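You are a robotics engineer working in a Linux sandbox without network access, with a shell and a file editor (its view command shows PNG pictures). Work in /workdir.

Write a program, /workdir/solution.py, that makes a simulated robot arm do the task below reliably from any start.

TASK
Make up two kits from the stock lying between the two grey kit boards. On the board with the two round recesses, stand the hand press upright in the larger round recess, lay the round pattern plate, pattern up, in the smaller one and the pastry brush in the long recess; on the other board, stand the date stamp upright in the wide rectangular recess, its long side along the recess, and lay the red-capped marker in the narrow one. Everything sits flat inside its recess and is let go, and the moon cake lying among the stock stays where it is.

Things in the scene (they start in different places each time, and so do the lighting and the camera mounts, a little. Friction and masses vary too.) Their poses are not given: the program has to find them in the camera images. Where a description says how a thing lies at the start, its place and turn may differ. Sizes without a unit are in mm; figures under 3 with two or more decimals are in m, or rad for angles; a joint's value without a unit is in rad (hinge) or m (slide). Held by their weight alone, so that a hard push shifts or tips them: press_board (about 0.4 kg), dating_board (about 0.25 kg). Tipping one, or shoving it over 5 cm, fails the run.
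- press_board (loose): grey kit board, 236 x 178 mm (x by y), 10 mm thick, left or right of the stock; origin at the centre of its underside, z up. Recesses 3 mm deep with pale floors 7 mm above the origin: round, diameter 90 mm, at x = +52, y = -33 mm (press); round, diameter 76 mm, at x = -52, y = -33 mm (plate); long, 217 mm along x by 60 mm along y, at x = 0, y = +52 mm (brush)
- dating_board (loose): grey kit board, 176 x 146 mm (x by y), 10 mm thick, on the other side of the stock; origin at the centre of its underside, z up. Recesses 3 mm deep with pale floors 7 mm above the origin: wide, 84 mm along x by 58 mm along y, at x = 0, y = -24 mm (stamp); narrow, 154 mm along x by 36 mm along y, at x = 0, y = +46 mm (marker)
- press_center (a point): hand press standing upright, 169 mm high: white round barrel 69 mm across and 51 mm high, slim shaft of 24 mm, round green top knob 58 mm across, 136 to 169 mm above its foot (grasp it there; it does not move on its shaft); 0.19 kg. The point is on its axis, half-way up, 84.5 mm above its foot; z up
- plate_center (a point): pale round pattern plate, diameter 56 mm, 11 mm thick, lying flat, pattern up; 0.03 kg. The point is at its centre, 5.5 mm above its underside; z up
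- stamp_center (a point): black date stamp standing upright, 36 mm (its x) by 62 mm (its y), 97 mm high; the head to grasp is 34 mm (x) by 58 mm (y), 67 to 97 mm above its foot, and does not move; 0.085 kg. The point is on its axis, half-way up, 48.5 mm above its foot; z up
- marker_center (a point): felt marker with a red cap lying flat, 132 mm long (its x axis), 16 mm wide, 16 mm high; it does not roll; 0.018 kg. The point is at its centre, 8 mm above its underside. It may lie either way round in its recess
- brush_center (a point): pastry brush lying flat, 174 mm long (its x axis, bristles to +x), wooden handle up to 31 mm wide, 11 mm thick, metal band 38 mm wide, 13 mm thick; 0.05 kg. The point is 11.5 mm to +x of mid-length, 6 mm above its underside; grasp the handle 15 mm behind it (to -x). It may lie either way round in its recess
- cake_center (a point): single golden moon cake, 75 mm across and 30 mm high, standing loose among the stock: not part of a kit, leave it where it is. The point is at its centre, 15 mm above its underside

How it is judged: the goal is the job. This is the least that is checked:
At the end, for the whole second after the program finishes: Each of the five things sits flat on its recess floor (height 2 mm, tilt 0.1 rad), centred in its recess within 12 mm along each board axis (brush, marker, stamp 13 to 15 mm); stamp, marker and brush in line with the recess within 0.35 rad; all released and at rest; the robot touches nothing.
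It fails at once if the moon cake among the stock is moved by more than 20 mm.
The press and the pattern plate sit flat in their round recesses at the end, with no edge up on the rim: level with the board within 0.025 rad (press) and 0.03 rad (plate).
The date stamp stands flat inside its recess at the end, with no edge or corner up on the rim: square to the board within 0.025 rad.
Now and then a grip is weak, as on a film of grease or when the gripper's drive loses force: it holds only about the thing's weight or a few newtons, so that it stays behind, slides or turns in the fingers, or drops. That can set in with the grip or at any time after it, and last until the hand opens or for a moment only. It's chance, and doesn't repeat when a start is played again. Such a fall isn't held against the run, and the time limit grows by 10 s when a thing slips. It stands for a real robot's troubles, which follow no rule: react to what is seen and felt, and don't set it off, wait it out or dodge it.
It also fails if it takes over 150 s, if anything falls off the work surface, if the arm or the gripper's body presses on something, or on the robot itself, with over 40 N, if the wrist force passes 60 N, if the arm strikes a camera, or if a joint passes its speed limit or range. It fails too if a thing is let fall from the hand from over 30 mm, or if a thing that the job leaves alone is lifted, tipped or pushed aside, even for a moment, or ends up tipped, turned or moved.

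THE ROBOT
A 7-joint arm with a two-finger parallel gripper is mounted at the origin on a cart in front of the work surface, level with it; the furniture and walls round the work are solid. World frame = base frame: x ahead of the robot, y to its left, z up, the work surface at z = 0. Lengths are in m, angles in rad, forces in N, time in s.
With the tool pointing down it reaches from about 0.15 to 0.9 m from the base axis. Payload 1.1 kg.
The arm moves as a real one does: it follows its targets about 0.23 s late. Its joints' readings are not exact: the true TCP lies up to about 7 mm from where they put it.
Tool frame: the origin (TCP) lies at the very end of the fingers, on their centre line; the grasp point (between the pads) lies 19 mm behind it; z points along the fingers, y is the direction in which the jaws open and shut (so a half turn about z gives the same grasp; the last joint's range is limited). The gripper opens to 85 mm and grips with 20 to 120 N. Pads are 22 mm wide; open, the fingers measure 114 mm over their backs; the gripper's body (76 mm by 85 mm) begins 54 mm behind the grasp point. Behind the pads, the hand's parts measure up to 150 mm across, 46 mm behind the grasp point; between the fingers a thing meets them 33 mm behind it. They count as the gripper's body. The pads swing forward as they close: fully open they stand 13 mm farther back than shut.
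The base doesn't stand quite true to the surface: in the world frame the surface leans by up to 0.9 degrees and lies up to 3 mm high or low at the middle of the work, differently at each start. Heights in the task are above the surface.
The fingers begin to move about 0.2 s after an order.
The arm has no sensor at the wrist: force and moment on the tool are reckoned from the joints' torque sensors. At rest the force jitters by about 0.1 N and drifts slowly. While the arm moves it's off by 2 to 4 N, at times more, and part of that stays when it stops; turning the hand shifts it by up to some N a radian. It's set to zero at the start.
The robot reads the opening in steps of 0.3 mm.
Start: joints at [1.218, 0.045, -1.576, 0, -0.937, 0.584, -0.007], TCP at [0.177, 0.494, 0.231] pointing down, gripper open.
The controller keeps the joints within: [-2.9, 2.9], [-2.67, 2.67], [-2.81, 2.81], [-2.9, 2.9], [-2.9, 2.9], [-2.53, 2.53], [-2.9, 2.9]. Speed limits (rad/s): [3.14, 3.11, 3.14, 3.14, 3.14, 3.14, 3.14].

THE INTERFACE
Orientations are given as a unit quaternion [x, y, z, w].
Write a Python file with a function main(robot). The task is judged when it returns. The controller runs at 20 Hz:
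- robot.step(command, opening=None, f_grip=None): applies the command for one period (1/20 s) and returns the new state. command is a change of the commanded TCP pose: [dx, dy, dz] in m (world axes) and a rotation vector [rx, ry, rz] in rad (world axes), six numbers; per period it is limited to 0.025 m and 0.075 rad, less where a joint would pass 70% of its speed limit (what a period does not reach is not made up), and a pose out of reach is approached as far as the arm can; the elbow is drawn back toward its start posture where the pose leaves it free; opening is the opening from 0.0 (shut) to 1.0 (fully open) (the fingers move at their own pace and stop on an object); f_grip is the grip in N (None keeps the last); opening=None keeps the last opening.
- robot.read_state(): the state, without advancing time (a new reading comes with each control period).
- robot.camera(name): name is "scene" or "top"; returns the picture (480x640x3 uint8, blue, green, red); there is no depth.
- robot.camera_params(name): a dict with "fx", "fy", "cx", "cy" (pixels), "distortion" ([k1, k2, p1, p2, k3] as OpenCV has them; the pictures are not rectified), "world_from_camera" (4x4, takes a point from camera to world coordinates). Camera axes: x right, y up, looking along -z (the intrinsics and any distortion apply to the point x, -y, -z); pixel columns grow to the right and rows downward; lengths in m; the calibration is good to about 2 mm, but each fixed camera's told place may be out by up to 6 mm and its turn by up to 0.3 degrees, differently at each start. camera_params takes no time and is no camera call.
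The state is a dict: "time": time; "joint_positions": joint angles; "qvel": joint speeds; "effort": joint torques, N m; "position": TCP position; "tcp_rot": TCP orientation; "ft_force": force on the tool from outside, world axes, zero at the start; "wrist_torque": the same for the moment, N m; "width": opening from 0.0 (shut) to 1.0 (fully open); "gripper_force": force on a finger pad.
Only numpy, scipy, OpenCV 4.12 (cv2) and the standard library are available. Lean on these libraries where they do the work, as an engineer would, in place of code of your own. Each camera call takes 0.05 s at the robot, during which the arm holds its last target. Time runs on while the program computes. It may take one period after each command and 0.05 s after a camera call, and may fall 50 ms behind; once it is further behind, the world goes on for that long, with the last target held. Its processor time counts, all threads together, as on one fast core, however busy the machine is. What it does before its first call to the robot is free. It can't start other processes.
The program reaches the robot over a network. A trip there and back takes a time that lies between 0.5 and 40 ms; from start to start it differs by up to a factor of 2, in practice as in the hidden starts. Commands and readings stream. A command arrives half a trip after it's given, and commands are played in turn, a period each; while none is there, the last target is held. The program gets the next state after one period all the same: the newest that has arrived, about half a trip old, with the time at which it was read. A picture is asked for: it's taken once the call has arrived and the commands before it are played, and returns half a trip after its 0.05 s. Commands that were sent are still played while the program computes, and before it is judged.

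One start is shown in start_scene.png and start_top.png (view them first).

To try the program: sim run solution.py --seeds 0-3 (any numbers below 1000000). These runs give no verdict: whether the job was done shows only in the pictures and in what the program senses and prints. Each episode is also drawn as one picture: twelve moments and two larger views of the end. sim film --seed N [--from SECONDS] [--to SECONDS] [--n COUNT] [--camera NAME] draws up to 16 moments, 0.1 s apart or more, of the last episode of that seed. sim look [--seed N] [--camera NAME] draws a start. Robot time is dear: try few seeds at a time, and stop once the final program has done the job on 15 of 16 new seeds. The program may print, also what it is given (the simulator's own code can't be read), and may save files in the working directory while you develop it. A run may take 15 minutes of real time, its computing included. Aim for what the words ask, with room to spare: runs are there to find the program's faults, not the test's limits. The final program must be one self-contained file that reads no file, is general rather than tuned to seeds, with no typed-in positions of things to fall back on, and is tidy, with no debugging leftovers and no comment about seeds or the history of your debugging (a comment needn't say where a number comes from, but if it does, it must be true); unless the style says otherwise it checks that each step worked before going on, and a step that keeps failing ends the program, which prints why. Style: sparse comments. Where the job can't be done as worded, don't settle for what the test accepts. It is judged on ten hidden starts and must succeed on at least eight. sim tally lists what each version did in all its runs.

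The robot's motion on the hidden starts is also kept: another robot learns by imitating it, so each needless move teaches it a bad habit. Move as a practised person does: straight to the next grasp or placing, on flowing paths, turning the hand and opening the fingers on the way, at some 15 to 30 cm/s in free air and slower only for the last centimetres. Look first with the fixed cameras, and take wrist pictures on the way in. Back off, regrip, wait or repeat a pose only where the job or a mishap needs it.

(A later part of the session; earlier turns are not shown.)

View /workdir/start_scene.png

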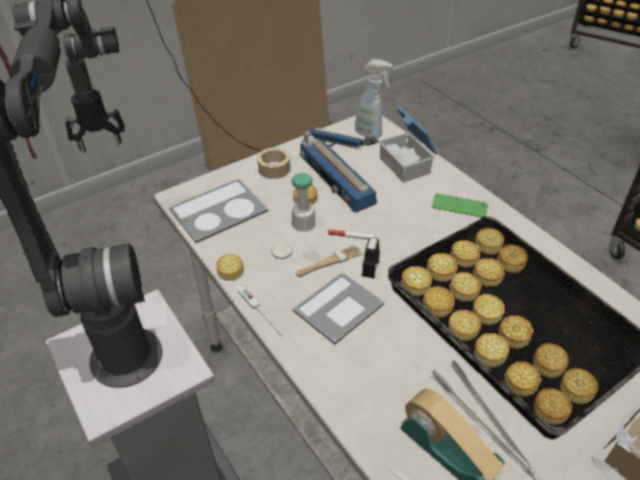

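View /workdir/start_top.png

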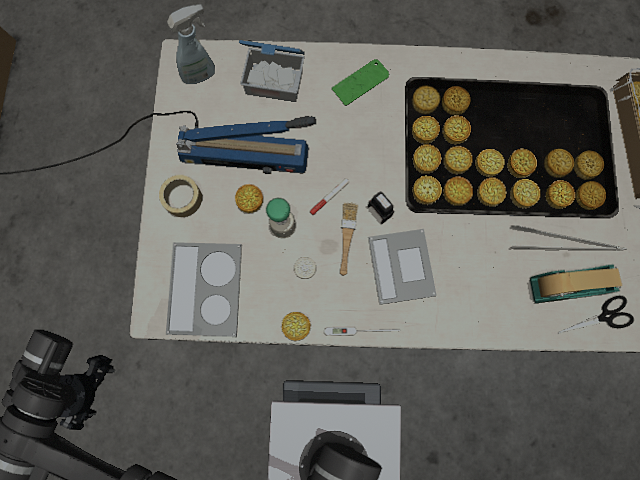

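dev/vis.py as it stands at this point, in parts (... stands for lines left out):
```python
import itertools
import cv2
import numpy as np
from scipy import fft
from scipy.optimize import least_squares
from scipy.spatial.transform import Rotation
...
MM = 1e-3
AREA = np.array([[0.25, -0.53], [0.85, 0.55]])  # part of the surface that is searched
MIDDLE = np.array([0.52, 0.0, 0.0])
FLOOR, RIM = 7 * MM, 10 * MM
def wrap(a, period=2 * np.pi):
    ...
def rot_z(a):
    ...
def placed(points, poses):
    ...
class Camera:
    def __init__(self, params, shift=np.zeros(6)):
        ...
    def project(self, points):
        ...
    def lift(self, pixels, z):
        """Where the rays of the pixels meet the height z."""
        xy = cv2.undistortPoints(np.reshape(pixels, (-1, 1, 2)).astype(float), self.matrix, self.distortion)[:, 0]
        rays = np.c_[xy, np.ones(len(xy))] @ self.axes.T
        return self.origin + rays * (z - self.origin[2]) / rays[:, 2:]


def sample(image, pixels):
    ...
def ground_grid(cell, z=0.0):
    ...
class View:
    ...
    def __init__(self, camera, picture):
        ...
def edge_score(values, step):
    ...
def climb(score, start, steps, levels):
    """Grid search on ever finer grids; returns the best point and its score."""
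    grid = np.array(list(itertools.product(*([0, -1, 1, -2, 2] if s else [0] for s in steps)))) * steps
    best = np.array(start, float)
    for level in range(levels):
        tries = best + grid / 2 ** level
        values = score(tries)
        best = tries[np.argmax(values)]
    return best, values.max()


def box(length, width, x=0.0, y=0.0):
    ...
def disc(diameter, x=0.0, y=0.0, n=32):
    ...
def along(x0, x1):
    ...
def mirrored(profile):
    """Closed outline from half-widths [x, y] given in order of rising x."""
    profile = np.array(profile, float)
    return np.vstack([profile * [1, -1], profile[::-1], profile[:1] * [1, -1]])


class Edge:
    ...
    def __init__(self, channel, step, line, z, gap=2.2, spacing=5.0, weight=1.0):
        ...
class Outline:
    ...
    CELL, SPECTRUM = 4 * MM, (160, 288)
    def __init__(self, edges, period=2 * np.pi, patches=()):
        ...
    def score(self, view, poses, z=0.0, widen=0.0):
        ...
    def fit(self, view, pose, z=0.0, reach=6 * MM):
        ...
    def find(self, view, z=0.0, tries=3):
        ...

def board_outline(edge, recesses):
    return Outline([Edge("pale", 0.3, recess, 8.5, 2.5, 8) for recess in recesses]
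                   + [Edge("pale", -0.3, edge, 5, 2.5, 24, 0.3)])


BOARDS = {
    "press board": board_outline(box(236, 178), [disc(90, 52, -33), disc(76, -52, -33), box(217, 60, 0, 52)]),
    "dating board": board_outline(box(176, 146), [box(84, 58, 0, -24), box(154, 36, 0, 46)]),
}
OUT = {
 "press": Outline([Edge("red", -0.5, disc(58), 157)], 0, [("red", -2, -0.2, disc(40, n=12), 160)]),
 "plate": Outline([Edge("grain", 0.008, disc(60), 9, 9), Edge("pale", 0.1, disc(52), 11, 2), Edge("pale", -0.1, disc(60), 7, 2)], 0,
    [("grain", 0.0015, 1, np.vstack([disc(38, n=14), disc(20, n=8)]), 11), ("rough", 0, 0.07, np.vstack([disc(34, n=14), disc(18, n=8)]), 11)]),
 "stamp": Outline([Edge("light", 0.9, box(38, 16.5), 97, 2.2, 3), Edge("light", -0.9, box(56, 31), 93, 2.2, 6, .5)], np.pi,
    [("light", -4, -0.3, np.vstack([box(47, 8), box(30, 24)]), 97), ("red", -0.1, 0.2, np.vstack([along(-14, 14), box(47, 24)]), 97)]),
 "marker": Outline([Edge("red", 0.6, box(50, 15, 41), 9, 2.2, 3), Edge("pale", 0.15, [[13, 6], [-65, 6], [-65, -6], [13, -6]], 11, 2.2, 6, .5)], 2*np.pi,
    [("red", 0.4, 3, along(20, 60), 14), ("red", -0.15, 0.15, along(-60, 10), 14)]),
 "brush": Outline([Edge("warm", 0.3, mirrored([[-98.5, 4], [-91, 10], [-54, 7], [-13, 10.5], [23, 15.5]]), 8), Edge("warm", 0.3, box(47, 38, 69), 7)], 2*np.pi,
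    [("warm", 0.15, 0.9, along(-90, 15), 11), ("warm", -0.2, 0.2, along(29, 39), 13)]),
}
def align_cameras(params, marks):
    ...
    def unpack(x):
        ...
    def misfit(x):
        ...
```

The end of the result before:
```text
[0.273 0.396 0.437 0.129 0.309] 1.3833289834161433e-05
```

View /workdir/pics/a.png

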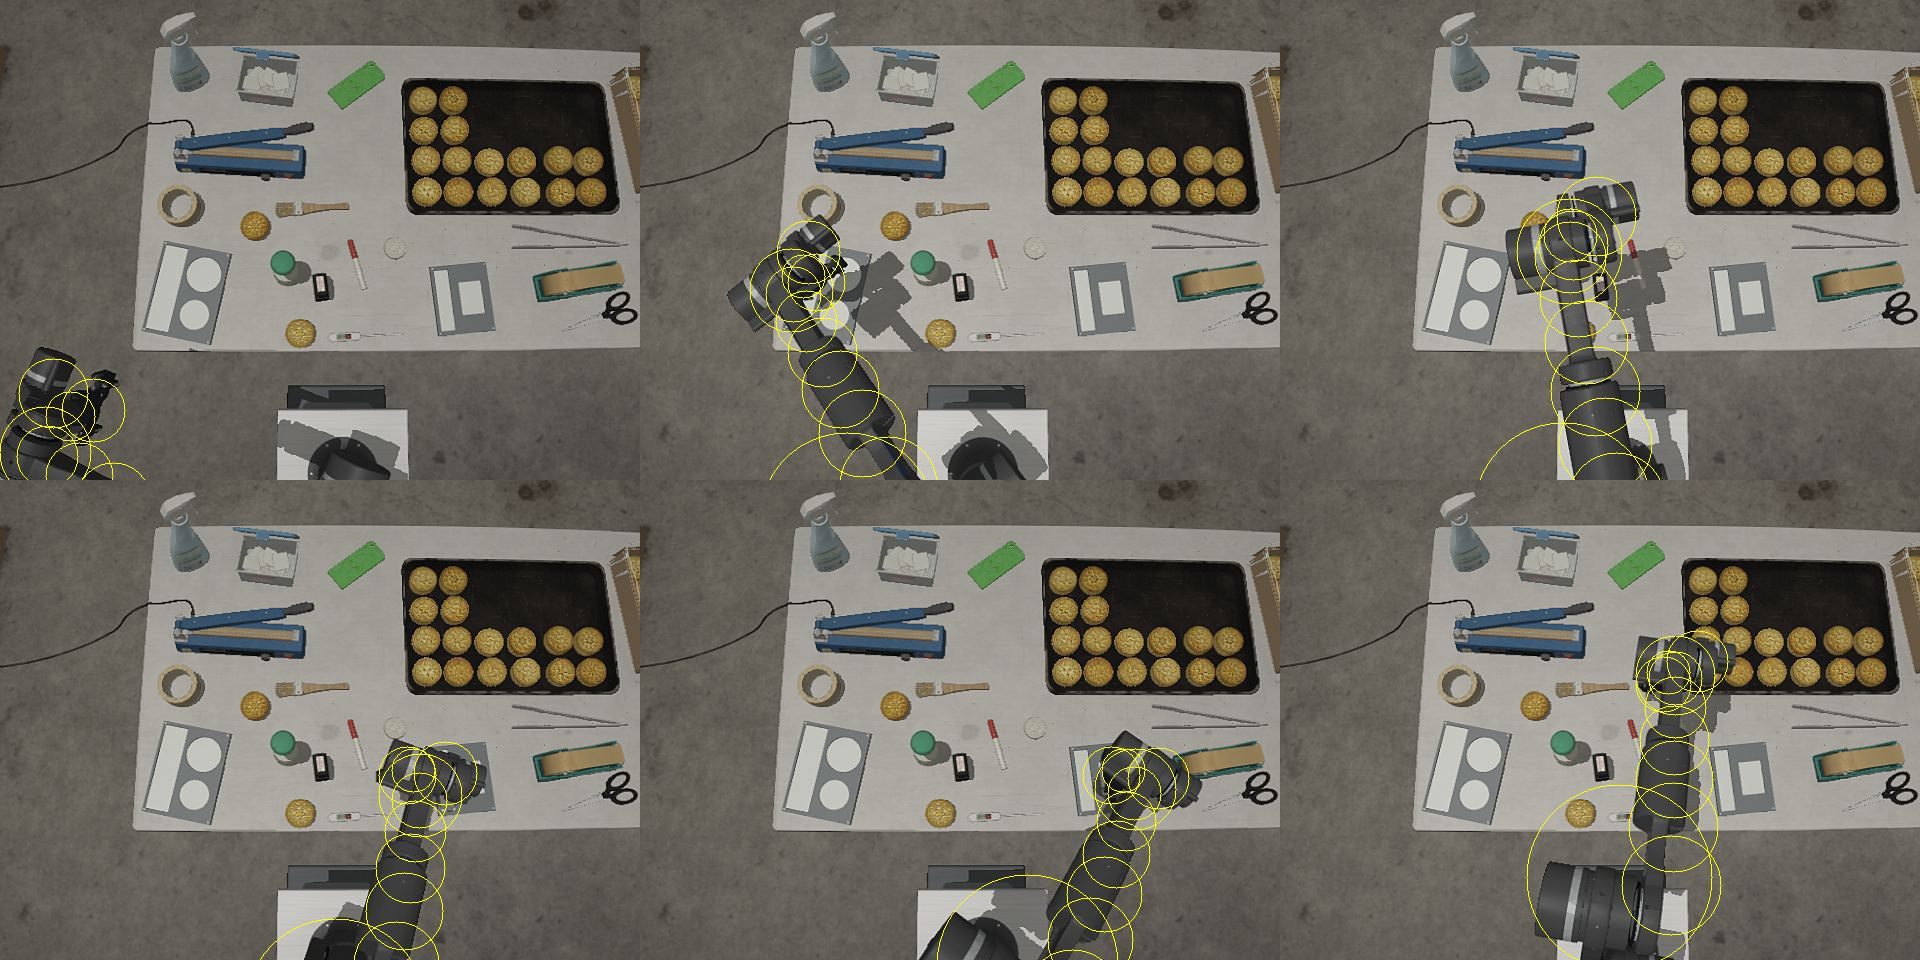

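```bash
cd /workdir; cat > solution.py <<'E'
"""Makes up the two kits.

The top camera finds the boards and the things. The scene camera's view of the hand, together with
light touches, ties the arm's readings to what the cameras see. All planning is in the table frame
(surface at z = 0). A thing's pose is [x, y, yaw]; a hand pose is [x, y, z, yaw, pitch].
"""
import functools
import itertools
from collections import deque, namedtuple
from dataclasses import dataclass

import cv2
import numpy as np
from scipy import fft
from scipy.ndimage import distance_transform_edt, gaussian_filter1d, map_coordinates
from scipy.optimize import least_squares
from scipy.spatial import ConvexHull
from scipy.spatial.transform import Rotation

cv2.setNumThreads(1)

MM = 1e-3
PERIOD = 0.05
AREA = np.array([[0.27, -0.53], [0.85, 0.55]])  # the part of the surface that is searched
MIDDLE = np.array([0.52, 0.0, 0.0])
FLOOR, RIM = 7 * MM, 10 * MM
FULL_GAP, GRIP_FORCE = 85 * MM, 30.0
CRUISE, CREEP, ACCELERATION, TURN_RATE = 0.27, 0.012, 0.9, 1.25
WRIST_RANGE = 2.5
SEEN = 0.33  # least match score that counts as a sighting
MAX_TRIES = 5


class Failure(Exception):
    """The job can't go on."""


class Mishap(Exception):
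    """A step went wrong and the thing has to be looked for again."""


# ---------------------------------------------------------------- geometry

def wrap(angle, period=2 * np.pi):
    return (angle + period / 2) % period - period / 2


def rotation(yaw, pitch=0.0):
    return Rotation.from_euler("ZY", [yaw, pitch]).as_matrix()


def heading(yaw):
    return np.array([np.cos(yaw), np.sin(yaw)])


def placed(points, poses):
    """Body points (n, 3) at each of the poses (..., 3)."""
    x, y, yaw = np.moveaxis(np.asarray(poses)[..., None], -2, 0)
    c, s = np.cos(yaw), np.sin(yaw)
    px, py, pz = np.moveaxis(np.asarray(points), -1, 0)
    return np.stack(np.broadcast_arrays(x + c * px - s * py, y + s * px + c * py, pz), -1)


def carried(points, hands):
    """Hand points (n, 3), z up from the TCP, at each of the hand poses (m, 5)."""
    c, s = np.cos(hands[:, 4:]), np.sin(hands[:, 4:])
    x, y, z = points.T
    return placed(np.stack(np.broadcast_arrays(c * x + s * z, y, c * z - s * x + hands[:, 2:3]), -1), hands[:, [0, 1, 3]])


def local(xy, pose):
    dx, dy = xy[..., 0] - pose[0], xy[..., 1] - pose[1]
    c, s = heading(pose[2])
    return np.stack([c * dx + s * dy, c * dy - s * dx], -1)


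def at_height(xy, z):
    return np.c_[xy, np.full(len(xy), z)]


def box(length, width, x=0.0, y=0.0):
    return np.array([[-1, -1], [1, -1], [1, 1], [-1, 1], [-1, -1]]) * [length / 2, width / 2] + [x, y]


def disc(diameter, x=0.0, y=0.0, n=32):
    return heading(np.linspace(0, 2 * np.pi, n + 1)).T * diameter / 2 + [x, y]


def along(x0, x1):
    return np.c_[np.linspace(x0, x1, 12), np.zeros(12)]


def mirrored(profile):
    """Closed outline from half-widths [x, y] given in order of rising x."""
    profile = np.array(profile, float)
    return np.vstack([profile * [1, -1], profile[::-1], profile[:1] * [1, -1]])


def arc_length(points):
    return np.r_[0, np.cumsum(np.linalg.norm(np.diff(points, axis=0), axis=1))]


def interpolate(at, keys, rows):
    return np.stack([np.interp(at, keys, column) for column in rows.T], -1)


@dataclass(frozen=True)
class Shape:
    """A rectangle, or a disc if it has no width, in mm about (x, y)."""
    length: float
    width: float = 0.0
    x: float = 0.0
    y: float = 0.0

    def line(self):
        return box(self.length, self.width, self.x, self.y) if self.width else disc(self.length, self.x, self.y)

    def points(self):
        line = self.line() * MM
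        run = arc_length(line)
        return np.vstack([line, interpolate(np.arange(0, run[-1], 15 * MM), run, line)]) if self.width else line[::2]

    def distance(self, xy):
        """Signed distance in m, negative inside."""
        q = np.abs(xy - [self.x * MM, self.y * MM])
        if not self.width:
            return np.hypot(q[..., 0], q[..., 1]) - self.length * MM / 2
        a, b = q[..., 0] - self.length * MM / 2, q[..., 1] - self.width * MM / 2
        return np.hypot(np.maximum(a, 0), np.maximum(b, 0)) + np.minimum(np.maximum(a, b), 0)


# ---------------------------------------------------------------- vision

class Camera:
    def __init__(self, params, shift=np.zeros(6)):
        pose = np.asarray(params["world_from_camera"])
        self.origin = pose[:3, 3] + shift[:3]
        self.axes = Rotation.from_rotvec(shift[3:]).as_matrix() @ pose[:3, :3] * [1, -1, -1]
        self.matrix = np.array([[params["fx"], 0, params["cx"]], [0, params["fy"], params["cy"]], [0, 0, 1]])
        self.distortion = np.asarray(params["distortion"], float)

    def project(self, points):
        c = (points - self.origin) @ self.axes
        x, y = c[..., 0] / c[..., 2], c[..., 1] / c[..., 2]
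        k1, k2, p1, p2, k3 = self.distortion
        r = x * x + y * y
        k = 1 + r * (k1 + r * (k2 + r * k3)) + 2 * (p1 * y + p2 * x)
        return np.stack([x * k + p2 * r, y * k + p1 * r], -1) * self.matrix[[0, 1], [0, 1]] + self.matrix[:2, 2]

    def lift(self, pixels, z):
        """Where the rays of the pixels meet the height z."""
        xy = cv2.undistortPoints(np.reshape(pixels, (-1, 1, 2)).astype(float), self.matrix, self.distortion)[:, 0]
        rays = at_height(xy, 1) @ self.axes.T
        return self.origin + rays * (z - self.origin[2]) / rays[:, 2:]


def align_cameras(params, marks):
    """Moves the cameras and the surface a little so that both cameras agree on the marks (pixels at rim height).

    Returns the cameras in the table frame, and the surface's lean and middle in the world frame.
    """
    spread = np.array(([3 * MM] * 3 + [0.0025] * 3) * 2 + [0.007, 0.007, 2 * MM])

    def unpack(x):
        x = x * spread
        lean, middle = Rotation.from_rotvec([x[12], x[13], 0]).as_matrix(), MIDDLE + [0, 0, x[14]]
        cameras = {name: Camera(params[name], shift) for name, shift in zip(params, (x[:6], x[6:12]))}
        for camera in cameras.values():
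            camera.origin, camera.axes = MIDDLE + (camera.origin - middle) @ lean, lean.T @ camera.axes
        return cameras, lean, middle

    def misfit(x):
        a, b = (camera.lift(marks[name], RIM)[:, :2] for name, camera in unpack(x)[0].items())
        return np.r_[x, (a - b).ravel() / (0.7 * MM)]

    return unpack(least_squares(misfit, np.zeros(15), max_nfev=4).x)


def sample(image, pixels):
    uv = np.asarray(pixels, np.float32)
    values = cv2.remap(image, uv.reshape(-1, uv.shape[-2], 2), None, cv2.INTER_LINEAR, borderMode=cv2.BORDER_REPLICATE)
    return values.reshape(uv.shape[:-1])


def ground_grid(cell, z=0.0):
    x, y = np.meshgrid(*(np.arange(low, high, cell) for low, high in AREA.T), indexing="ij")
    return np.stack([x, y, np.full_like(x, z)], -1)


def grown(mask, size):
    return cv2.dilate(np.uint8(mask), np.ones((size, size))) > 0


class View:
    """A picture as maps that change little with the light: log brightness, log colour ratios and texture."""

    def __init__(self, camera, picture):
        self.camera = camera
        channels = cv2.split(cv2.log(cv2.GaussianBlur(picture.astype(np.float32), (5, 5), 0.6) + 12))
        table = camera.project(ground_grid(0.03))
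        b, g, r = (c - np.median(sample(c, table)) for c in channels)
        light, red, warm, unknown = (b + g + r) / 3, r - g, r - b, np.float32(np.nan)
        dark = light < 0.65 * np.percentile(sample(light, table), 1.5)
        self.vivid = dark | (np.abs(warm) > 0.3) | (np.abs(red) > 0.3)
        grain = np.sqrt(np.clip(cv2.cornerMinEigenVal(light, 3), 0, 0.012 ** 2))
        covered = grown(dark, 3)
        self.maps = {
            "light": light, "red": red, "rough": np.abs(light - cv2.blur(light, (9, 9))),
            "pale": np.where(covered, unknown, light), "warm": np.where(covered, unknown, warm),
            "grain": np.where(grown(self.vivid, 5), unknown, grain),
        }


def edge_score(values, step):
    inside, outside = np.split(values, 2, -1)
    d = np.nan_to_num(inside - outside) / step
    return d / (np.abs(d) + 0.5)


def climb(score, start, steps, levels):
    """Grid search on ever finer grids; returns the best point and its score."""
    grid = np.array(list(itertools.product(*([0, -1, 1, -2, 2] if s else [0] for s in steps)))) * steps
    best = np.array(start, float)
    for level in range(levels):
        tries = best + grid / 2 ** level
        values = score(tries)
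        best = tries[np.argmax(values)]
    return best, values.max()


class Edge:
    """An anticlockwise line at height z (mm) across which a map steps by about `step`, inside less outside."""

    def __init__(self, channel, step, line, z, gap=2.2, spacing=5.0, weight=1.0):
        line = np.asarray(line, float)
        run = arc_length(line)
        n = round(run[-1] / spacing)
        at = (np.arange(n) + 0.5) * run[-1] / n
        before, after = interpolate(at - 0.3, run, line), interpolate(at + 0.3, run, line)
        out = (after - before)[:, ::-1] * [1, -1]
        self.out = at_height(out / np.linalg.norm(out, axis=1, keepdims=True), 0)
        self.points = at_height((before + after) / 2, z) * MM
        self.channel, self.step, self.gap, self.weight = channel, step, gap * MM, weight


Patch = namedtuple("Patch", "channel low high spots z")  # spots (mm) where a map lies between two values


class Outline:
    """How a body looks from above, and the search for its pose. It looks the same every `period` of yaw."""

    CELL, SPECTRUM = 4 * MM, (160, 288)

    def __init__(self, period, edges, patches=()):
        self.edges, self.patches = edges, patches
        self.yaws = np.arange(0, period, np.pi / 32) if period else np.zeros(1)
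        self.yaw_step = min(0.08, 2 * MM / max(np.abs(e.points[:, :2]).max() for e in edges)) if period else 0
        self.steps = {e.channel: abs(e.step) for e in reversed(edges)}
        drawn = {channel: np.zeros((len(self.yaws), *self.SPECTRUM), np.complex64) for channel in self.steps}
        for (k, yaw), e in itertools.product(enumerate(self.yaws), edges):
            i, j, _ = np.round(placed(e.points, [0, 0, yaw]) / self.CELL).astype(int).T
            slope = -np.sign(e.step) * e.weight * placed(e.out, [0, 0, yaw]) @ [1j, 1, 0]
            np.add.at(drawn[e.channel][k], (i, j), slope)
        self.spectra = {channel: fft.fft2(image).conj() for channel, image in drawn.items()}

    def score(self, view, poses, z, widen=0.0):
        total = 0
        for e in self.edges:
            across = e.out * (e.gap + widen)
            pairs = np.vstack([e.points - across, e.points + across]) + [0, 0, z]
            values = sample(view.maps[e.channel], view.camera.project(placed(pairs, poses)))
            total = total + e.weight * edge_score(values, e.step).sum(-1)
        return total / sum(e.weight * len(e.points) for e in self.edges)

    def fit(self, view, pose, z=0.0, reach=3 * MM):
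        """The best pose near the given one for the body standing at height z, and its score."""
        span = np.arange(-reach, reach + MM, 3 * MM)
        tries = pose + np.array(list(itertools.product(span, span, [0])))
        pose = tries[np.argmax(self.score(view, tries, z, MM))]
        pose, score = climb(lambda p: self.score(view, p, z), pose, [1.5 * MM, 1.5 * MM, self.yaw_step], 3)
        for patch in self.patches:
            spots = placed(at_height(patch.spots * MM, patch.z * MM + z), pose)
            values = sample(view.maps[patch.channel], view.camera.project(spots))
            score *= 0.3 + 0.7 * np.mean((values > patch.low) & (values < patch.high))
        return pose, score

    def find(self, view, tries=4):
        """The best pose anywhere on the surface, and its score."""
        grid = ground_grid(self.CELL, self.edges[0].points[0, 2])
        pixels, match = view.camera.project(grid), 0
        for channel, spectra in self.spectra.items():
            image = sample(view.maps[channel], pixels)
            slope = np.nan_to_num(cv2.Sobel(image, -1, 1, 0) + 1j * cv2.Sobel(image, -1, 0, 1)) / self.steps[channel]
            match = match + fft.fft2(slope / (np.abs(slope) + 1), self.SPECTRUM) * spectra
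        match = fft.ifft2(match, overwrite_x=True).real[:, :grid.shape[0], :grid.shape[1]]
        best, fits = match.max(0), []
        for _ in range(tries):
            i, j = np.unravel_index(best.argmax(), best.shape)
            fits.append(self.fit(view, np.r_[grid[i, j, :2], self.yaws[match[:, i, j].argmax()]]))
            cv2.circle(best, (int(j), int(i)), 6, -1e9, -1)
        return max(fits, key=lambda fit: fit[1])


# ---------------------------------------------------------------- the boards and the things

Obstacle = namedtuple("Obstacle", "distance top")


def solid(shape, pose, top):
    return Obstacle(lambda xy: shape.distance(local(xy, pose)), top)


class Board:
    def __init__(self, name, shape, **recesses):
        self.name, self.shape, self.recesses = name, shape, recesses
        self.outline = Outline(2 * np.pi, [Edge("pale", 0.3, r.line(), 8.5, 2.5, 8) for r in recesses.values()]
                               + [Edge("pale", -0.3, shape.line(), 5, 2.5, 24, 0.3)])
        self.pose = None


@dataclass(eq=False)
class Thing:
    name: str
    board: Board
    shape: Shape
    height: float
    tips: float  # height of the fingertips above its underside when it is held
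    grips: dict  # width by place along its x axis (mm), the usual place first
    outline: Outline
    pose: np.ndarray = None
    base: float = 0.0
    state: str = "stock"  # then "placed" and "done", or "astray" after a mishap
    tries: int = 0

    @property
    def tall(self):
        return self.height > 0.05

    @property
    def recess(self):
        return self.board.recesses[self.name]

    @property
    def home(self):
        return np.r_[placed([[self.recess.x * MM, self.recess.y * MM, 0]], self.board.pose)[0, :2], self.board.pose[2]]

    def obstacle(self, home=False):
        pose, base = (self.home, FLOOR) if home else (self.pose, self.base)
        return solid(self.shape, pose, base + self.height)

    def hull(self):
        return np.vstack([placed(at_height(self.shape.points(), z), self.pose) for z in (0, self.base + self.height)])

    def seated(self):
        """Whether it lies in its recess with room all round."""
        rim = local(placed(at_height(self.shape.points(), 0), self.pose), self.board.pose)
        off = local(self.pose, self.home)
        return self.recess.distance(rim).max() < -2.5 * MM and np.abs(off).max() < 9 * MM


def make_kits():
    """Every long thing has its length along x."""
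    press_board = Board("press board", Shape(236, 178), press=Shape(90, 0, 52, -33), plate=Shape(76, 0, -52, -33),
                        brush=Shape(217, 60, 0, 52))
    dating_board = Board("dating board", Shape(176, 146), stamp=Shape(84, 58, 0, -24), marker=Shape(154, 36, 0, 46))
    face = np.vstack([disc(36, n=14), disc(19, n=8)])
    handle = mirrored([[-98.5, 4], [-91, 10], [-54, 7], [-13, 10.5], [23, 15.5]])
    things = [
        Thing("marker", dating_board, Shape(132, 16), 16 * MM, 4 * MM, {0: 16, -15: 16, 15: 16, -30: 16, 30: 16}, Outline(
            2 * np.pi,
            [Edge("red", 0.6, box(50, 15, 41), 9, spacing=3),
             Edge("pale", 0.15, [[13, 6], [-65, 6], [-65, -6], [13, -6]], 11, spacing=6, weight=0.5)],
            [Patch("red", 0.4, 3, along(20, 60), 14), Patch("red", -0.15, 0.15, along(-60, 10), 14)])),
        Thing("brush", press_board, Shape(191, 38, -3), 13 * MM, 3.5 * MM, {-15: 23, 0: 27, -28: 20}, Outline(
            2 * np.pi,
            [Edge("warm", 0.3, handle, 8), Edge("warm", 0.3, box(47, 38, 69), 7)],
            [Patch("warm", 0.15, 0.9, along(-90, 15), 11), Patch("warm", -0.2, 0.2, along(29, 39), 13)])),
        Thing("plate", press_board, Shape(56), 11 * MM, 3.5 * MM, {0: 56}, Outline(
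            0,
            [Edge("grain", 0.008, disc(60), 9, 9), Edge("pale", 0.1, disc(52), 11, 2), Edge("pale", -0.1, disc(60), 7, 2)],
            [Patch("grain", 0.0015, 1, face, 11), Patch("rough", 0, 0.07, face, 11)])),
        Thing("stamp", dating_board, Shape(62, 36), 97 * MM, 68 * MM, {0: 34}, Outline(
            np.pi,
            [Edge("light", 0.9, box(38, 16.5), 97, spacing=3), Edge("light", -0.9, box(56, 31), 93, spacing=6, weight=0.5)],
            [Patch("light", -4, -0.3, np.vstack([box(47, 8), box(30, 24)]), 97),
             Patch("red", -0.1, 0.2, np.vstack([along(-14, 14), box(47, 24)]), 97)])),
        Thing("press", press_board, Shape(69), 169 * MM, 136 * MM, {0: 58}, Outline(
            0, [Edge("red", -0.5, disc(58), 157)], [Patch("red", -2, -0.2, disc(40, n=12), 160)])),
    ]
    return [press_board, dating_board], things


def find_clutter(view, things):
    """The loose cakes as discs, and everything else dark or coloured as one obstacle."""
    cell = 2.5 * MM
    own = np.zeros(view.vivid.shape, np.uint8)
    for thing in things:
        cv2.fillConvexPoly(own, cv2.convexHull(np.int32(view.camera.project(thing.hull()))), 1)
    pixels = view.camera.project(ground_grid(cell, 0.02))
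    vivid = np.uint8(sample(np.float32(view.vivid & ~grown(own, 5)), pixels) > 0.5)
    vivid = cv2.morphologyEx(vivid, cv2.MORPH_OPEN, np.ones((5, 5)))
    warm, obstacles = np.nan_to_num(sample(view.maps["warm"], pixels)), []
    count, labels = cv2.connectedComponents(vivid)
    for label in range(1, count):
        blob = labels == label
        centre, radius = cv2.minEnclosingCircle(np.float32(np.argwhere(blob)))
        if 0.03 < radius * cell < 0.047 and np.median(warm[blob]) > 0.5:
            obstacles.append(solid(Shape(78), np.r_[AREA[0] + np.array(centre) * cell, 0], 0.03))
            vivid[blob] = 0
    field = distance_transform_edt(1 - vivid) * cell

    def distance(xy):
        return map_coordinates(field, np.moveaxis((xy - AREA[0]) / cell, -1, 0), order=1, cval=1.0)

    return obstacles + [Obstacle(distance, 0.05)]


# ---------------------------------------------------------------- the hand

def linkage(gap):
    """A finger's knuckle, outer and inner joints as [y, z] in mm, z up from the TCP, and its tip's height."""
    swing = np.arcsin((gap / MM / 2 - 5.5) / 57.5) - np.arcsin(37 / 57.5)
    arms = placed(np.array([[31.5, 3, 0], [37.6, -43.5, 0], [37, -44, 0]]), [0, 0, swing])[:, :2]
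    knuckle, outer, inner = arms + [[30.6, 108], [30.6, 108], [13.2, 102]]
    return knuckle, outer, inner, inner[1] - 44.5


def tip_height(gap, pitch):
    """Height of the fingers' lowest corner above the TCP."""
    return (linkage(gap)[3] * np.cos(pitch) - 11 * abs(np.sin(pitch))) * MM


def hand_parts(gap):
    """The hand as it shows in a picture: the corners of its convex parts."""
    knuckle, outer, inner, tip = linkage(gap)
    half = gap / MM / 2

    def link(joints, radius, depth):
        yz = (np.array(joints)[:, None] + disc(2 * radius, n=8)).reshape(-1, 2)
        return np.vstack([np.c_[np.full(len(yz), x), yz] for x in (-depth, depth)])

    finger = [link([[30.6, 108], knuckle], 3, 7), link([knuckle, outer], 7, 10), link([[13.2, 102], inner], 3.5, 16.5),
              link([outer, inner, [half + 6, tip + 32]], 5, 8), link(box(9, 37.5, half + 4.5, tip + 18.75), 0, 9.5)]
    body = np.vstack([at_height(disc(66, n=16), 160), at_height(disc(66, n=16), 118),
                      at_height(box(12, 83), 97), at_height(box(22, 54), 73)])
    return [part * MM for part in finger + [f * [1, -1, 1] for f in finger] + [body]]


@functools.lru_cache(None)
def hand_bounds(gap):
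    """Points on the hand's outside, for clearances."""
    half, tip = gap / MM / 2, linkage(gap)[3]
    rows = [(11, half, tip), (11, half + 9, tip), (14, half + 16, tip + 26), (20, half + 5, tip + 36),
            (14, half + 33, tip + 42), (14, max(half + 33, 66), tip + 58), (14, 70, 105), (20, 25, 65)]
    fingers = [(x, side * y, z) for depth, y, z in rows for x in (-depth, 0, depth) for side in (-1, 1)]
    body = [at_height(disc(1, n=12)[1:] * [80, 88], z) for z in (73, 115, 160, 210)]
    return np.vstack([fingers, *body]) * MM


def find_hand(camera, picture, hand, gap):
    """How far (pixels) the hand's silhouette lies from where it is expected, and the match's score."""
    fine = 4
    parts = [camera.project(carried(part, hand[None])[0]) for part in hand_parts(gap)]
    corner = np.floor(np.vstack(parts).min(0)) - 4
    mask = np.zeros(((np.vstack(parts).max(0) - corner + 4) * fine).astype(int)[::-1], np.uint8)
    for part in parts:
        cv2.fillConvexPoly(mask, cv2.convexHull(np.int32((part - corner) * fine * 16)), 255, cv2.LINE_8, 4)
    soft = cv2.GaussianBlur(np.float32(mask), (0, 0), 3)
    rim = np.vstack(cv2.findContours(np.uint8(soft > 127), cv2.RETR_LIST, cv2.CHAIN_APPROX_NONE)[0])[::fine, 0]
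    out = -np.c_[cv2.Sobel(soft, -1, 1, 0)[rim[:, 1], rim[:, 0]], cv2.Sobel(soft, -1, 0, 1)[rim[:, 1], rim[:, 0]]]
    out *= 1.1 / (np.linalg.norm(out, axis=1, keepdims=True) + 1e-6)
    rim = rim / fine + corner
    tip, neck = camera.project(carried(np.array([[0, 0, 0], [0, 0, 0.125]]), hand[None])[0])
    low = (rim - neck) @ (tip - neck) > 0
    pairs = np.vstack([(rim - out)[low], (rim + out)[low]])
    grey = np.float32(cv2.cvtColor(picture, cv2.COLOR_BGR2GRAY))

    def score(shifts):
        return edge_score(sample(grey, pairs + shifts[:, None]), -30).mean(-1)

    shifts = np.array(list(itertools.product(range(-8, 9), repeat=2)))
    return climb(score, shifts[np.argmax(score(shifts))], [0.4, 0.4], 3)


def arm_hides(camera, position, points):
    """Whether the arm, taken as a chain of balls with its TCP at `position`, hides any of the points."""
    r, z = np.hypot(*position[:2]), position[2]
    balls = np.vstack([[r, 0, z + 0.07, 0.075], [r, 0, z + 0.17, 0.05], [r, -0.06, z + 0.3, 0.075],
                       [r - 0.04, 0.02, z + 0.41, 0.095], [0.75 * r - 0.27, 0.06, 0.66, 0.11],
                       np.linspace([r - 0.1, 0, z + 0.43, 0.045], [0.75 * r - 0.27, 0, 0.66, 0.06], 7)])
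    centres = placed(balls[:, :3], [0, 0, np.arctan2(position[1], position[0])]) - camera.origin
    rays = points - camera.origin
    rays /= np.linalg.norm(rays, axis=1, keepdims=True)
    return bool(np.any((centres ** 2).sum(1) - (rays @ centres.T) ** 2 < balls[:, 3] ** 2))


class Calibration:
    """Kalman filter for the arm's reading error over the table: an offset and its gradient."""

    def __init__(self, lean, middle):
        self.lean, self.middle = lean, middle
        self.mean = np.zeros(12)
        self.covariance = np.diag(np.tile([4.5 * MM, 0.007, 0.007, 0.007], 3) ** 2)

    @staticmethod
    def basis(point):
        return np.kron(np.eye(3), np.r_[1, point - MIDDLE])

    def to_world(self, point):
        return self.middle + self.lean @ (point - MIDDLE + self.basis(point) @ self.mean)

    def to_table(self, position):
        point = MIDDLE + (position - self.middle) @ self.lean
        return point - self.basis(point - self.basis(point) @ self.mean) @ self.mean

    def doubt(self, point):
        basis = self.basis(point)
        return np.sqrt(np.diag(basis @ self.covariance @ basis.T))

    def update(self, rows, surprise, noise, gate=3.5):
        """Takes in that rows @ error is off by `surprise`, unless that is too unlikely."""
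        rows, surprise = np.atleast_2d(rows), np.atleast_1d(surprise)
        inverse = np.linalg.inv(rows @ self.covariance @ rows.T + noise)
        if surprise @ inverse @ surprise < gate ** 2:
            gain = self.covariance @ rows.T @ inverse
            self.mean = self.mean + gain @ surprise
            self.covariance = self.covariance - gain @ rows @ self.covariance


# ---------------------------------------------------------------- paths

LEVER = np.array([1, 1, 1, 0.12, 0.2])  # turns count as lengths along a path


def clearance(points, obstacle):
    """Least sideways distance from the obstacle for each set of points (m, n, 3), of those not well above it."""
    return np.where(points[..., 2] < obstacle.top + 6 * MM, obstacle.distance(points[..., :2]), 1.0).min(-1)


def route(start, goal, points, obstacles, rise, drop):
    """Corners of a path that goes up by at least `rise`, over or round the obstacles, and down by at least `drop`."""
    u = np.linspace(0, 1, 21)
    span = goal[:2] - start[:2]
    side = span[::-1] * [1, -1]
    margins = [np.clip(0.75 * clearance(carried(points, np.array([start, goal])), o).min(), 4 * MM, 25 * MM) for o in obstacles]
    best = np.inf, None
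    for bend in (0, 0.15, -0.15, 0.3, -0.3):
        path = start + np.outer(u, goal - start)
        path[:, :2] += np.outer(4 * u * (1 - u) * bend, side)
        path[:, 3:] = start[3:] + np.outer(u * u * (3 - 2 * u), goal[3:] - start[3:])
        if np.hypot(*path[:, :2].T).min() < 0.26:
            continue
        path[:, 2] = 0
        swept = carried(points, path)
        need = np.full(len(u), 0.03 - swept[..., 2].min())
        for obstacle, margin in zip(obstacles, margins):
            above = obstacle.top + 0.02 - swept[..., 2]
            need = np.maximum(need, np.where(obstacle.distance(swept[..., :2]) < margin, above, 0).max(1))
        need = np.maximum(need, np.maximum(np.r_[need[1:], 0], np.r_[0, need[:-1]]))
        need[[0, -1]] = np.maximum(need[[0, -1]], [start[2] + rise, goal[2] + drop])
        ridge = np.sort(ConvexHull(np.r_[np.c_[u, need], [[0.5, -1]]]).vertices)[:-1]
        path[:, 2] = np.interp(u, u[ridge], need[ridge])
        corners = np.vstack([start, path, goal])
        cost = arc_length(corners[:, :3])[-1] + 0.5 * (path[:, 2].max() - max(start[2], goal[2]))
        if cost < best[0]:
            best = cost, corners
        if path[:, 2].max() < max(start[2], goal[2]) + 0.055:
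            break
    if best[1] is None:
        raise Failure("the way leads too close to the robot's base")
    return best[1]


def schedule(corners, slow, last_speed):
    """Rounds the corners and times the path: one pose a period, at `last_speed` for the last `slow` metres."""
    run = arc_length(corners * LEVER)
    s = np.linspace(0, run[-1], max(int(run[-1] / MM), 3))
    step, pad = s[1], 60
    path = np.pad(interpolate(s, run, corners), ((pad, pad), (0, 0)), "reflect", reflect_type="odd")
    path = gaussian_filter1d(path, 12, axis=0)[pad:-pad]
    slope = np.gradient(path, step, axis=0)
    bend = np.linalg.norm(np.gradient(slope[:, :3], step, axis=0), axis=1)
    speed = np.min([CRUISE / np.maximum(np.linalg.norm(slope[:, :3], axis=1), 0.5),
                    TURN_RATE / (np.linalg.norm(slope[:, 3:], axis=1) + 1e-6), np.sqrt(1.2 / (bend + 1e-6)),
                    last_speed + 4 * np.maximum(s[-1] - slow - s, 0)], 0)
    speed[0] = 0.02
    gain = 2 * ACCELERATION * s
    speed = np.minimum.accumulate(speed ** 2 - gain) + gain
    speed = np.sqrt(np.minimum.accumulate((speed + gain)[::-1])[::-1] - gain)
    times = np.r_[0, np.cumsum(2 * step / (speed[1:] + speed[:-1]))]
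    return interpolate(np.arange(PERIOD, times[-1] + PERIOD, PERIOD), times, path)


# ---------------------------------------------------------------- the arm

class Arm:
    def __init__(self, robot, calibration, camera):
        self.robot, self.calibration, self.camera = robot, calibration, camera
        self.state = robot.read_state()
        self.position, self.attitude = np.array(self.state["position"]), Rotation.from_quat(self.state["tcp_rot"])
        x_axis = (calibration.lean.T @ self.attitude.as_matrix())[:, 0]
        self.angles = np.array([np.arctan2(x_axis[1], x_axis[0]), 0.0])
        self.opening = FULL_GAP
        self.forces = deque([self.state["ft_force"]], 7)

    @property
    def gap(self):
        return self.state["width"] * FULL_GAP

    @property
    def target(self):
        return np.r_[self.calibration.to_table(self.position), self.angles]

    def pose(self, state=None):
        """The hand's pose by its readings."""
        state = state or self.state
        axes = self.calibration.lean.T @ Rotation.from_quat(state["tcp_rot"]).as_matrix()
        yaw = self.angles[0] + wrap(np.arctan2(axes[1, 0], axes[0, 0]) - self.angles[0])
        return np.r_[self.calibration.to_table(np.asarray(state["position"])), yaw, -np.arcsin(axes[2, 0])]

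    def step(self, pose=None, offset=0.0):
        position, attitude = self.position, self.attitude
        if pose is not None:
            position, self.angles = self.calibration.to_world(pose[:3]) + offset, np.array(pose[3:])
            attitude = Rotation.from_matrix(self.calibration.lean @ rotation(*self.angles) * [1, -1, -1])
        command = np.r_[position - self.position, (attitude * self.attitude.inv()).as_rotvec()]
        self.position, self.attitude = position, attitude
        self.forces.append(self.state["ft_force"])
        self.state = self.robot.step(command, self.opening / FULL_GAP, GRIP_FORCE)

    @property
    def push(self):
        """The sudden part of the force on the hand."""
        return self.state["ft_force"] - np.median(self.forces, 0)

    def sight(self):
        """Corrects the calibration from a picture of the hand."""
        before = self.robot.read_state()
        picture = self.robot.camera("scene")
        after = self.robot.read_state()
        first, last = self.pose(before), self.pose(after)
        hand = (first + last) / 2
        shift, score = find_hand(self.camera, picture, hand, (before["width"] + after["width"]) / 2 * FULL_GAP)
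        if score > 0.4:
            point = hand[:3] + [0, 0, 0.04]
            slope = (self.camera.project(point + MM * np.eye(3)) - self.camera.project(point)).T / MM
            blur = slope @ (last - first)[:3] * 0.4
            self.calibration.update(-slope @ self.calibration.basis(point), shift, 0.35 ** 2 * np.eye(2) + np.outer(blur, blur))

    def follow(self, corners, feel=0.0, opening=None, held=None):
        """Runs along the corners; the last `feel` metres at a creep. Returns whether the hand came down on something.

        `opening` is set once the hand is clear of where it started; `held` is the gap of a thing in the hand.
        """
        poses = schedule(corners, feel, CREEP if feel else 0.03)
        goal, offset = corners[-1], np.zeros(3)
        unsure = feel and self.calibration.doubt(goal[:3])[:2].max() > 2 * MM
        for k in range(len(poses) + 10):
            pose = poses[min(k, len(poses) - 1)]
            now = self.pose()
            if k >= len(poses) and np.linalg.norm(now[:3] - goal[:3]) < (MM if feel else 4 * MM):
                break
            if opening and (np.linalg.norm(pose[:2] - corners[0, :2]) > 0.03 or k > len(poses) / 2):
                self.opening = opening
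            landing = k > len(poses) / 2 and np.linalg.norm(now[:2] - goal[:2]) < 6 * MM
            if unsure and landing and now[2] < goal[2] + feel + 0.018:
                unsure, before = False, self.calibration.to_world(pose[:3])
                self.sight()
                offset = before - self.calibration.to_world(pose[:3])
            offset = 0.65 * offset
            self.step(pose, offset)
            if held and self.gap < held - 6 * MM:
                raise Mishap("slipped out of the fingers")
            if landing and self.push[2] > 4.5:
                self.touch = self.state
                self.step(self.pose() + [0, 0, 1.5 * MM, 0, 0])
                return True
            if k > 8 and np.linalg.norm(self.push) > 16:
                self.step(poses[max(min(k, len(poses)) - 9, 0)])
                return True
        return False

    def await_fingers(self, done):
        for _ in range(30):
            gap = self.gap
            self.step()
            if done(gap):
                return


# ---------------------------------------------------------------- the job

Grasp = namedtuple("Grasp", "pick place width opening effort")


def grasps(thing):
    """The ways of taking a thing from where it lies to its recess."""
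    home, found = thing.home, []
    bearings = [np.arctan2(pose[1], pose[0]) for pose in (thing.pose, home)]
    usual = next(iter(thing.grips))
    pitches = (0, -0.45, 0.45) if len(thing.grips) > 1 else (0,)
    for (spot, width), pitch in itertools.product(thing.grips.items(), pitches):
        width, z = width * MM, thing.tips - tip_height(width * MM, pitch)
        if thing.shape.width:
            yaws = itertools.product(*(pose[2] + np.pi * np.arange(-3, 4) for pose in (thing.pose, home)))
        else:
            yaws = ((a, a + b) for a in np.arange(-6, 7) * np.pi / 10 for b in (0, -0.5, 0.5, -1, 1))
        for a, b in yaws:
            if max(abs(a - bearings[0]), abs(b - bearings[1])) < WRIST_RANGE and abs(a - b) < 3.3:
                shift = spot * MM * np.cos(a - thing.pose[2])
                found.append(Grasp(np.r_[thing.pose[:2] + shift * heading(a), thing.base + z, a, pitch],
                                   np.r_[home[:2] + shift * heading(b), FLOOR + z, b, pitch],
                                   width, min(width + 26 * MM, FULL_GAP),
                                   0.08 * abs(a - b) + 0.02 * abs(b - bearings[1]) + 0.005 * abs(spot - usual) + 0.7 * abs(pitch)))
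    return found


def crowding(hands, points, obstacle):
    """The price, in metres of path, of coming down this close to the obstacle."""
    prices, near = np.zeros(len(hands)), obstacle.distance(hands[:, :2]) < 0.16
    if near.any():
        prices[near] = 0.25 * np.exp((10 * MM - np.maximum(clearance(carried(points, hands[near]), obstacle), -0.01)) / (4 * MM))
    return prices


class Job:
    def __init__(self, robot):
        self.robot = robot
        self.boards, self.things = make_kits()
        params = {name: robot.camera_params(name) for name in ("top", "scene")}
        views = {name: View(Camera(params[name]), robot.camera(name)) for name in params}
        marks, top = {name: [] for name in params}, views["top"]
        for board in self.boards:
            board.pose, score = board.outline.find(top, 2)
            if score < SEEN:
                raise Failure(f"can't find the {board.name}")
            aslant = board.outline.fit(views["scene"], board.pose, reach=24 * MM)[0]
            for name, pose in (("top", board.pose), ("scene", aslant)):
                marks[name].append(views[name].camera.project(placed([[-0.06, 0, RIM], [0.06, 0, RIM]], pose)))
        cameras, lean, middle = align_cameras(params, marks)
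        self.camera = top.camera = cameras["top"]
        for board in self.boards:
            board.pose = board.outline.fit(top, board.pose, reach=9 * MM)[0]
        for thing in self.things:
            thing.pose, score = thing.outline.find(top)
            if score < 0.75 * SEEN:
                raise Failure(f"can't find the {thing.name}")
        self.clutter = find_clutter(top, self.things)
        self.arm = Arm(robot, Calibration(lean, middle), cameras["scene"])
        self.arm.sight()

    def having(self, *states):
        return [thing for thing in self.things if thing.state in states]

    def obstacles(self, but=None):
        boards = [solid(board.shape, board.pose, RIM) for board in self.boards]
        return self.clutter + boards + [thing.obstacle() for thing in self.things if thing is not but]

    def choose(self):
        """The next thing and its grasp, from the order that leaves the hand most room for least travel."""
        todo, hand = self.having("stock", "astray"), self.arm.target
        fixed = self.clutter + [thing.obstacle() for thing in self.having("placed", "done")]
        options, prices = {}, {}
        for thing in todo:
            options[thing] = grasps(thing)
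            hands = np.array([g.pick for g in options[thing]] + [g.place for g in options[thing]])
            points = hand_bounds(options[thing][0].opening)

            def price(obstacle):
                return crowding(hands, points, obstacle).reshape(2, -1).sum(0)

            prices[thing] = sum(map(price, fixed)) + [g.effort for g in options[thing]]
            for other, home in itertools.product(set(todo) - {thing}, (False, True)):
                prices[thing, other, home] = price(other.obstacle(home))

        @functools.lru_cache(None)
        def best(left, last):
            plans = []
            for thing in left:
                cost = prices[thing] + sum(prices[thing, other, other not in left] for other in todo if other is not thing)
                if last is None:
                    cost = cost + [0.07 * abs(g.pick[3] - hand[3]) for g in options[thing]]
                    if self.arm.calibration.doubt(MIDDLE)[2] > 2 * MM:  # a slim thing's grasp measures the height
                        cost = cost + (1.0 if thing.tall else 0.0 if thing.shape.width else 0.2)
                rest = left - {thing}
                total = cost.min() + np.linalg.norm(thing.pose[:2] - (hand if last is None else last.home)[:2])
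                total += 0.06 * thing.tall * sum(not other.tall for other in rest)
                plans.append((total + (best(rest, thing)[0] if rest else 0), thing, options[thing][cost.argmin()]))
            return min(plans, key=lambda plan: plan[0])

        return best(frozenset(todo), None)[1:]

    def pick(self, thing, grasp):
        """Returns the hand's readings with the thing in its grip."""
        arm, calibration = self.arm, self.arm.calibration
        goal, pitch = grasp.pick.copy(), grasp.pick[4]
        doubt = calibration.doubt(goal[:3])[2]
        probe = not thing.tall and (doubt > 1.3 * MM or thing.state == "astray")
        slack = 2.2 * doubt + (5 * MM if thing.state == "astray" else MM)
        if probe:
            goal[2] = thing.base - tip_height(grasp.opening, pitch) + slack
        start = arm.target
        points = np.vstack([hand_bounds(arm.opening), hand_bounds(grasp.opening)])
        corners = route(start, goal, points, self.obstacles(), self.rise(), 0.055 if thing.tall else 0.035)
        feel = 2 * slack + 6 * MM if probe else 0.0
        corners[-1, 2] -= feel
        touched = arm.follow(corners, feel, grasp.opening)
        if touched != probe or np.linalg.norm(arm.pose()[:2] - goal[:2]) > 8 * MM:
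            raise Mishap("couldn't be reached")
        if probe:
            contact = arm.pose(arm.touch)
            ground = contact[2] + tip_height(arm.gap, pitch)
            arm.step(np.r_[arm.target[:2], ground + thing.tips - tip_height(grasp.width, pitch), goal[3:]])
            if grasp.opening > 0.06:
                arm.step()
        arm.opening = 0.0
        arm.step()
        if probe and thing.state == "stock":
            calibration.update(calibration.basis(contact[:3])[2], ground, (0.5 * MM) ** 2)
        arm.sight()
        arm.await_fingers(lambda before: arm.gap < grasp.opening - 3 * MM and before - arm.gap < 0.4 * MM)
        if abs(arm.gap - grasp.width) > 7 * MM:
            raise Mishap("wasn't caught by the fingers")
        return arm.state

    def place(self, thing, grasp, gripped):
        arm, calibration = self.arm, self.arm.calibration
        hand, held = arm.pose(gripped), arm.gap
        ahead = (thing.pose[:2] - hand[:2]) @ heading(hand[3])
        turn = grasp.place[3] - grasp.pick[3]
        goal = np.r_[thing.home[:2] - ahead * heading(grasp.place[3]), hand[2] - thing.base + FLOOR, grasp.place[3:]]
        load = placed(at_height(thing.shape.points(), thing.base), thing.pose) - hand[:3]
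        points = np.vstack([hand_bounds(grasp.width), load @ rotation(*hand[3:])])
        rows = calibration.basis(goal[:3])[2] - calibration.basis(hand[:3])[2]
        slack = 2 * np.sqrt(rows @ calibration.covariance @ rows) + (4 if thing.state == "astray" else 1.5) * MM
        corners = route(arm.target, goal, points, self.obstacles(thing), 0.03, 0.035)
        corners[-1, 2] -= slack + 3 * MM
        touched = arm.follow(corners, 2 * slack + 3 * MM, held=held)
        if touched:
            contact = arm.pose(arm.touch)
            early = contact[2] - (arm.pose(gripped)[2] - thing.base + FLOOR)
            if np.linalg.norm(contact[:2] - goal[:2]) > 8 * MM or early > 0.025:
                raise Failure(f"the way to the {thing.name}'s recess is blocked")
            if thing.state == "stock":
                calibration.update(rows, early, (0.7 * MM) ** 2, 2.5)
        arm.opening = grasp.opening
        arm.step()
        arm.sight()
        thing.pose, thing.base, thing.state = np.r_[thing.home[:2], thing.pose[2] + turn], FLOOR, "placed"
        self.review()
        arm.await_fingers(lambda before: arm.gap > held + 3 * MM)

    def rise(self):
        """How far the hand must go up for its fingers to clear what stands between them."""
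        hand = self.arm.target
        tops = [o.top for o in self.obstacles() if o.distance(hand[None, :2])[0] < 0.01]
        return max(max(tops, default=0) + 0.025 - hand[2], 0.0)

    def support(self, thing):
        """Height of what lies under the middle of a thing."""
        for board in self.boards:
            xy = local(thing.pose, board.pose)
            if board.shape.distance(xy) < 0:
                rim = local(placed(at_height(thing.shape.points(), 0), thing.pose), board.pose)
                return FLOOR if any(r.distance(rim).max() < 0 for r in board.recesses.values()) else RIM
        return 0.0

    def visible(self, points):
        return not arm_hides(self.camera, self.arm.pose(), points)

    def review(self):
        """Checks, in one top picture, the things that the arm doesn't hide."""
        things = [t for t in self.having("stock", "placed") if self.visible(t.hull())]
        if things:
            view = View(self.camera, self.robot.camera("top"))
        for thing in things:
            pose, score = thing.outline.fit(view, thing.pose, thing.base, 9 * MM if thing.state == "placed" else 3 * MM)
            if score > SEEN and thing.state == "placed":
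                thing.pose = pose
                self.judge(thing)
            elif score > 1.3 * SEEN and np.linalg.norm((pose - thing.pose)[:2]) > 2 * MM:
                thing.pose = pose

    def judge(self, thing):
        thing.base = self.support(thing)
        thing.state = "done" if thing.seated() else "astray"

    def stand_aside(self, points):
        """Takes the hand the shortest way to where the top camera sees the points."""
        arm = self.arm
        start, rise = arm.target, self.rise()
        spots = [np.r_[r * heading(a), start[2] + rise] for r in np.arange(0.3, 0.66, 0.05) for a in np.arange(-1.2, 1.25, 0.08)]
        spots.sort(key=lambda spot: np.linalg.norm(spot[:2] - start[:2]))
        spot = next((s for s in spots if not arm_hides(self.camera, s + [0, 0, 0.02], points)), spots[-1])
        bearing = np.arctan2(spot[1], spot[0])
        goal = np.r_[spot, np.clip(start[3], bearing - WRIST_RANGE, bearing + WRIST_RANGE), 0]
        if arm.follow(route(start, goal, hand_bounds(arm.opening), self.obstacles(), rise, 0.0)[:-1]):
            raise Failure("the hand ran into something")

    def search(self, thing, near):
        """Finds a thing that isn't where it should be, looking ever more widely round the place `near`."""
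        for width in (0.12, 0.3, 0.5):
            ground = np.vstack([disc(d, *near, n=12) for d in (width / 3, 2 * width / 3, width)]).clip(AREA[0] + [0.06, 0], AREA[1])
            points = np.vstack([at_height(ground, 0), [*near, thing.height]])
            if not self.visible(points):
                self.stand_aside(points)
            view = View(self.camera, self.robot.camera("top"))
            pose, score = thing.outline.find(view, 6)
            if score > SEEN:
                thing.pose = pose
                thing.pose = thing.outline.fit(view, pose, self.support(thing))[0]
                if self.visible(thing.hull()) or width == 0.5:
                    return self.judge(thing)
        raise Failure(f"can't find the {thing.name} the right way up")

    def transfer(self, thing, grasp):
        arm = self.arm
        thing.tries += 1
        if thing.tries > MAX_TRIES:
            raise Failure(f"the {thing.name} isn't in its recess after {MAX_TRIES} tries")
        try:
            gripped = self.pick(thing, grasp)
            self.review()
            self.place(thing, grasp, gripped)
        except Mishap as mishap:
            print(f"The {thing.name} {mishap}; looking for it again.")
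            thing.pose = np.r_[arm.pose()[:2], thing.pose[2]]
            arm.opening = grasp.opening
            arm.await_fingers(lambda before: arm.gap > grasp.opening - 8 * MM)
            self.search(thing, thing.pose[:2])

    def run(self):
        while len(self.having("done")) < len(self.things):
            while self.having("stock", "astray"):
                self.transfer(*self.choose())
            if self.having("placed"):
                self.stand_aside(np.vstack([thing.hull() for thing in self.having("placed")]))
                self.review()
            for thing in self.having("placed"):
                self.search(thing, thing.pose[:2])


def main(robot):
    try:
        Job(robot).run()
        print("Both kits are made up.")
    except Failure as failure:
        print(f"Stopped: {failure}.")
E
cat > dev/fake.py <<'E'
# offline: perception + planning on stored starts with a kinematic stand-in for the arm
import sys,pickle,time;sys.path.insert(0,'.')
import solution as S,numpy as np,cv2
from scipy.spatial.transform import Rotation as R
np.set_printoptions(precision=3,suppress=True,linewidth=200)
class Fake:
    def __init__(s,d): s.d=d;s.st=dict(d['state'])
    def camera_params(s,n): return s.d[n+'_p']
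    def camera(s,n): return s.d[n][0]
    def read_state(s): return s.st
tiles=[]
for seed in range(20):
    d=pickle.load(open(f'data/s{seed}.pkl','rb'));t=time.process_time()
    j=S.Job(Fake(d));txt=f'{seed} {time.process_time()-t:.2f}s cakes {len(j.clutter)-1}:';a=j.arm;im=d['top'][0].copy();im=cv2.resize(im,None,fx=2,fy=2)
    px=lambda P:np.int32(j.camera.project(P)*2+.5)
    g=S.ground_grid(.004,.02)
    for o in j.clutter:
        for q in px(g[abs(o.distance(g[...,:2])-.003)<.002]): cv2.circle(im,tuple(q),1,(0,0,255),-1)
    T=0;mx=0
    def go(c,col):
        global T
        P=S.schedule(c,.006,.012);T+=len(P)*.05
        cv2.polylines(im,[px(P[:,:3]*[1,1,0])],False,col)
        a.position=a.calibration.to_world(c[-1,:3]);a.angles=c[-1,3:]
        return c[:,2].max()
    while j.having('stock'):
        t=time.process_time();th,gr=j.choose();t1=time.process_time()-t
        pts=np.vstack([S.hand_bounds(a.opening),S.hand_bounds(gr.opening)])
        h1=go(S.route(a.target,gr.pick,pts,j.obstacles(),j.rise(),.04),(255,0,0));mx=max(mx,time.process_time()-t)
        cl=[min(S.clearance(S.carried(S.hand_bounds(gr.opening),h[None]),o)[0] for o in j.clutter+[x.obstacle() for x in j.things if x is not th]) for h in(gr.pick,gr.place)]
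        for h in (gr.pick,gr.place):
            for q in px(S.carried(S.hand_bounds(gr.opening)[:12],h[None])[0]): cv2.circle(im,tuple(q),1,(0,255,255),-1)
        load=S.placed(S.at_height(th.shape.points(),0),th.pose)-gr.pick[:3]
        h2=go(S.route(a.target,gr.place,np.vstack([S.hand_bounds(gr.width),load@S.rotation(*gr.pick[3:])]),j.obstacles(th),.03,.035),(0,200,0))
        txt+=f' {th.name[:2]}(c{min(cl[0],.099)*1e3:.0f},{min(cl[1],.099)*1e3:.0f} h{h1*1e3:.0f},{(h2-gr.pick[2])*1e3:.0f}{" P" if gr.pick[4] else ""})'
        th.pose=th.home;th.base=S.FLOOR;th.state='done';a.opening=gr.opening;a.calibration.covariance*=.01
    print(txt,f'T{T:.0f} plan{mx:.2f}');tiles.append(im[280:700,260:1020])
for k in(0,1): cv2.imwrite(f'pics/plan{k}.png',np.vstack([np.hstack(tiles[i:i+2]) for i in range(10*k,10*k+10,2)]))
E
export OMP_NUM_THREADS=1 OPENBLAS_NUM_THREADS=1; python3 dev/fake.py
```

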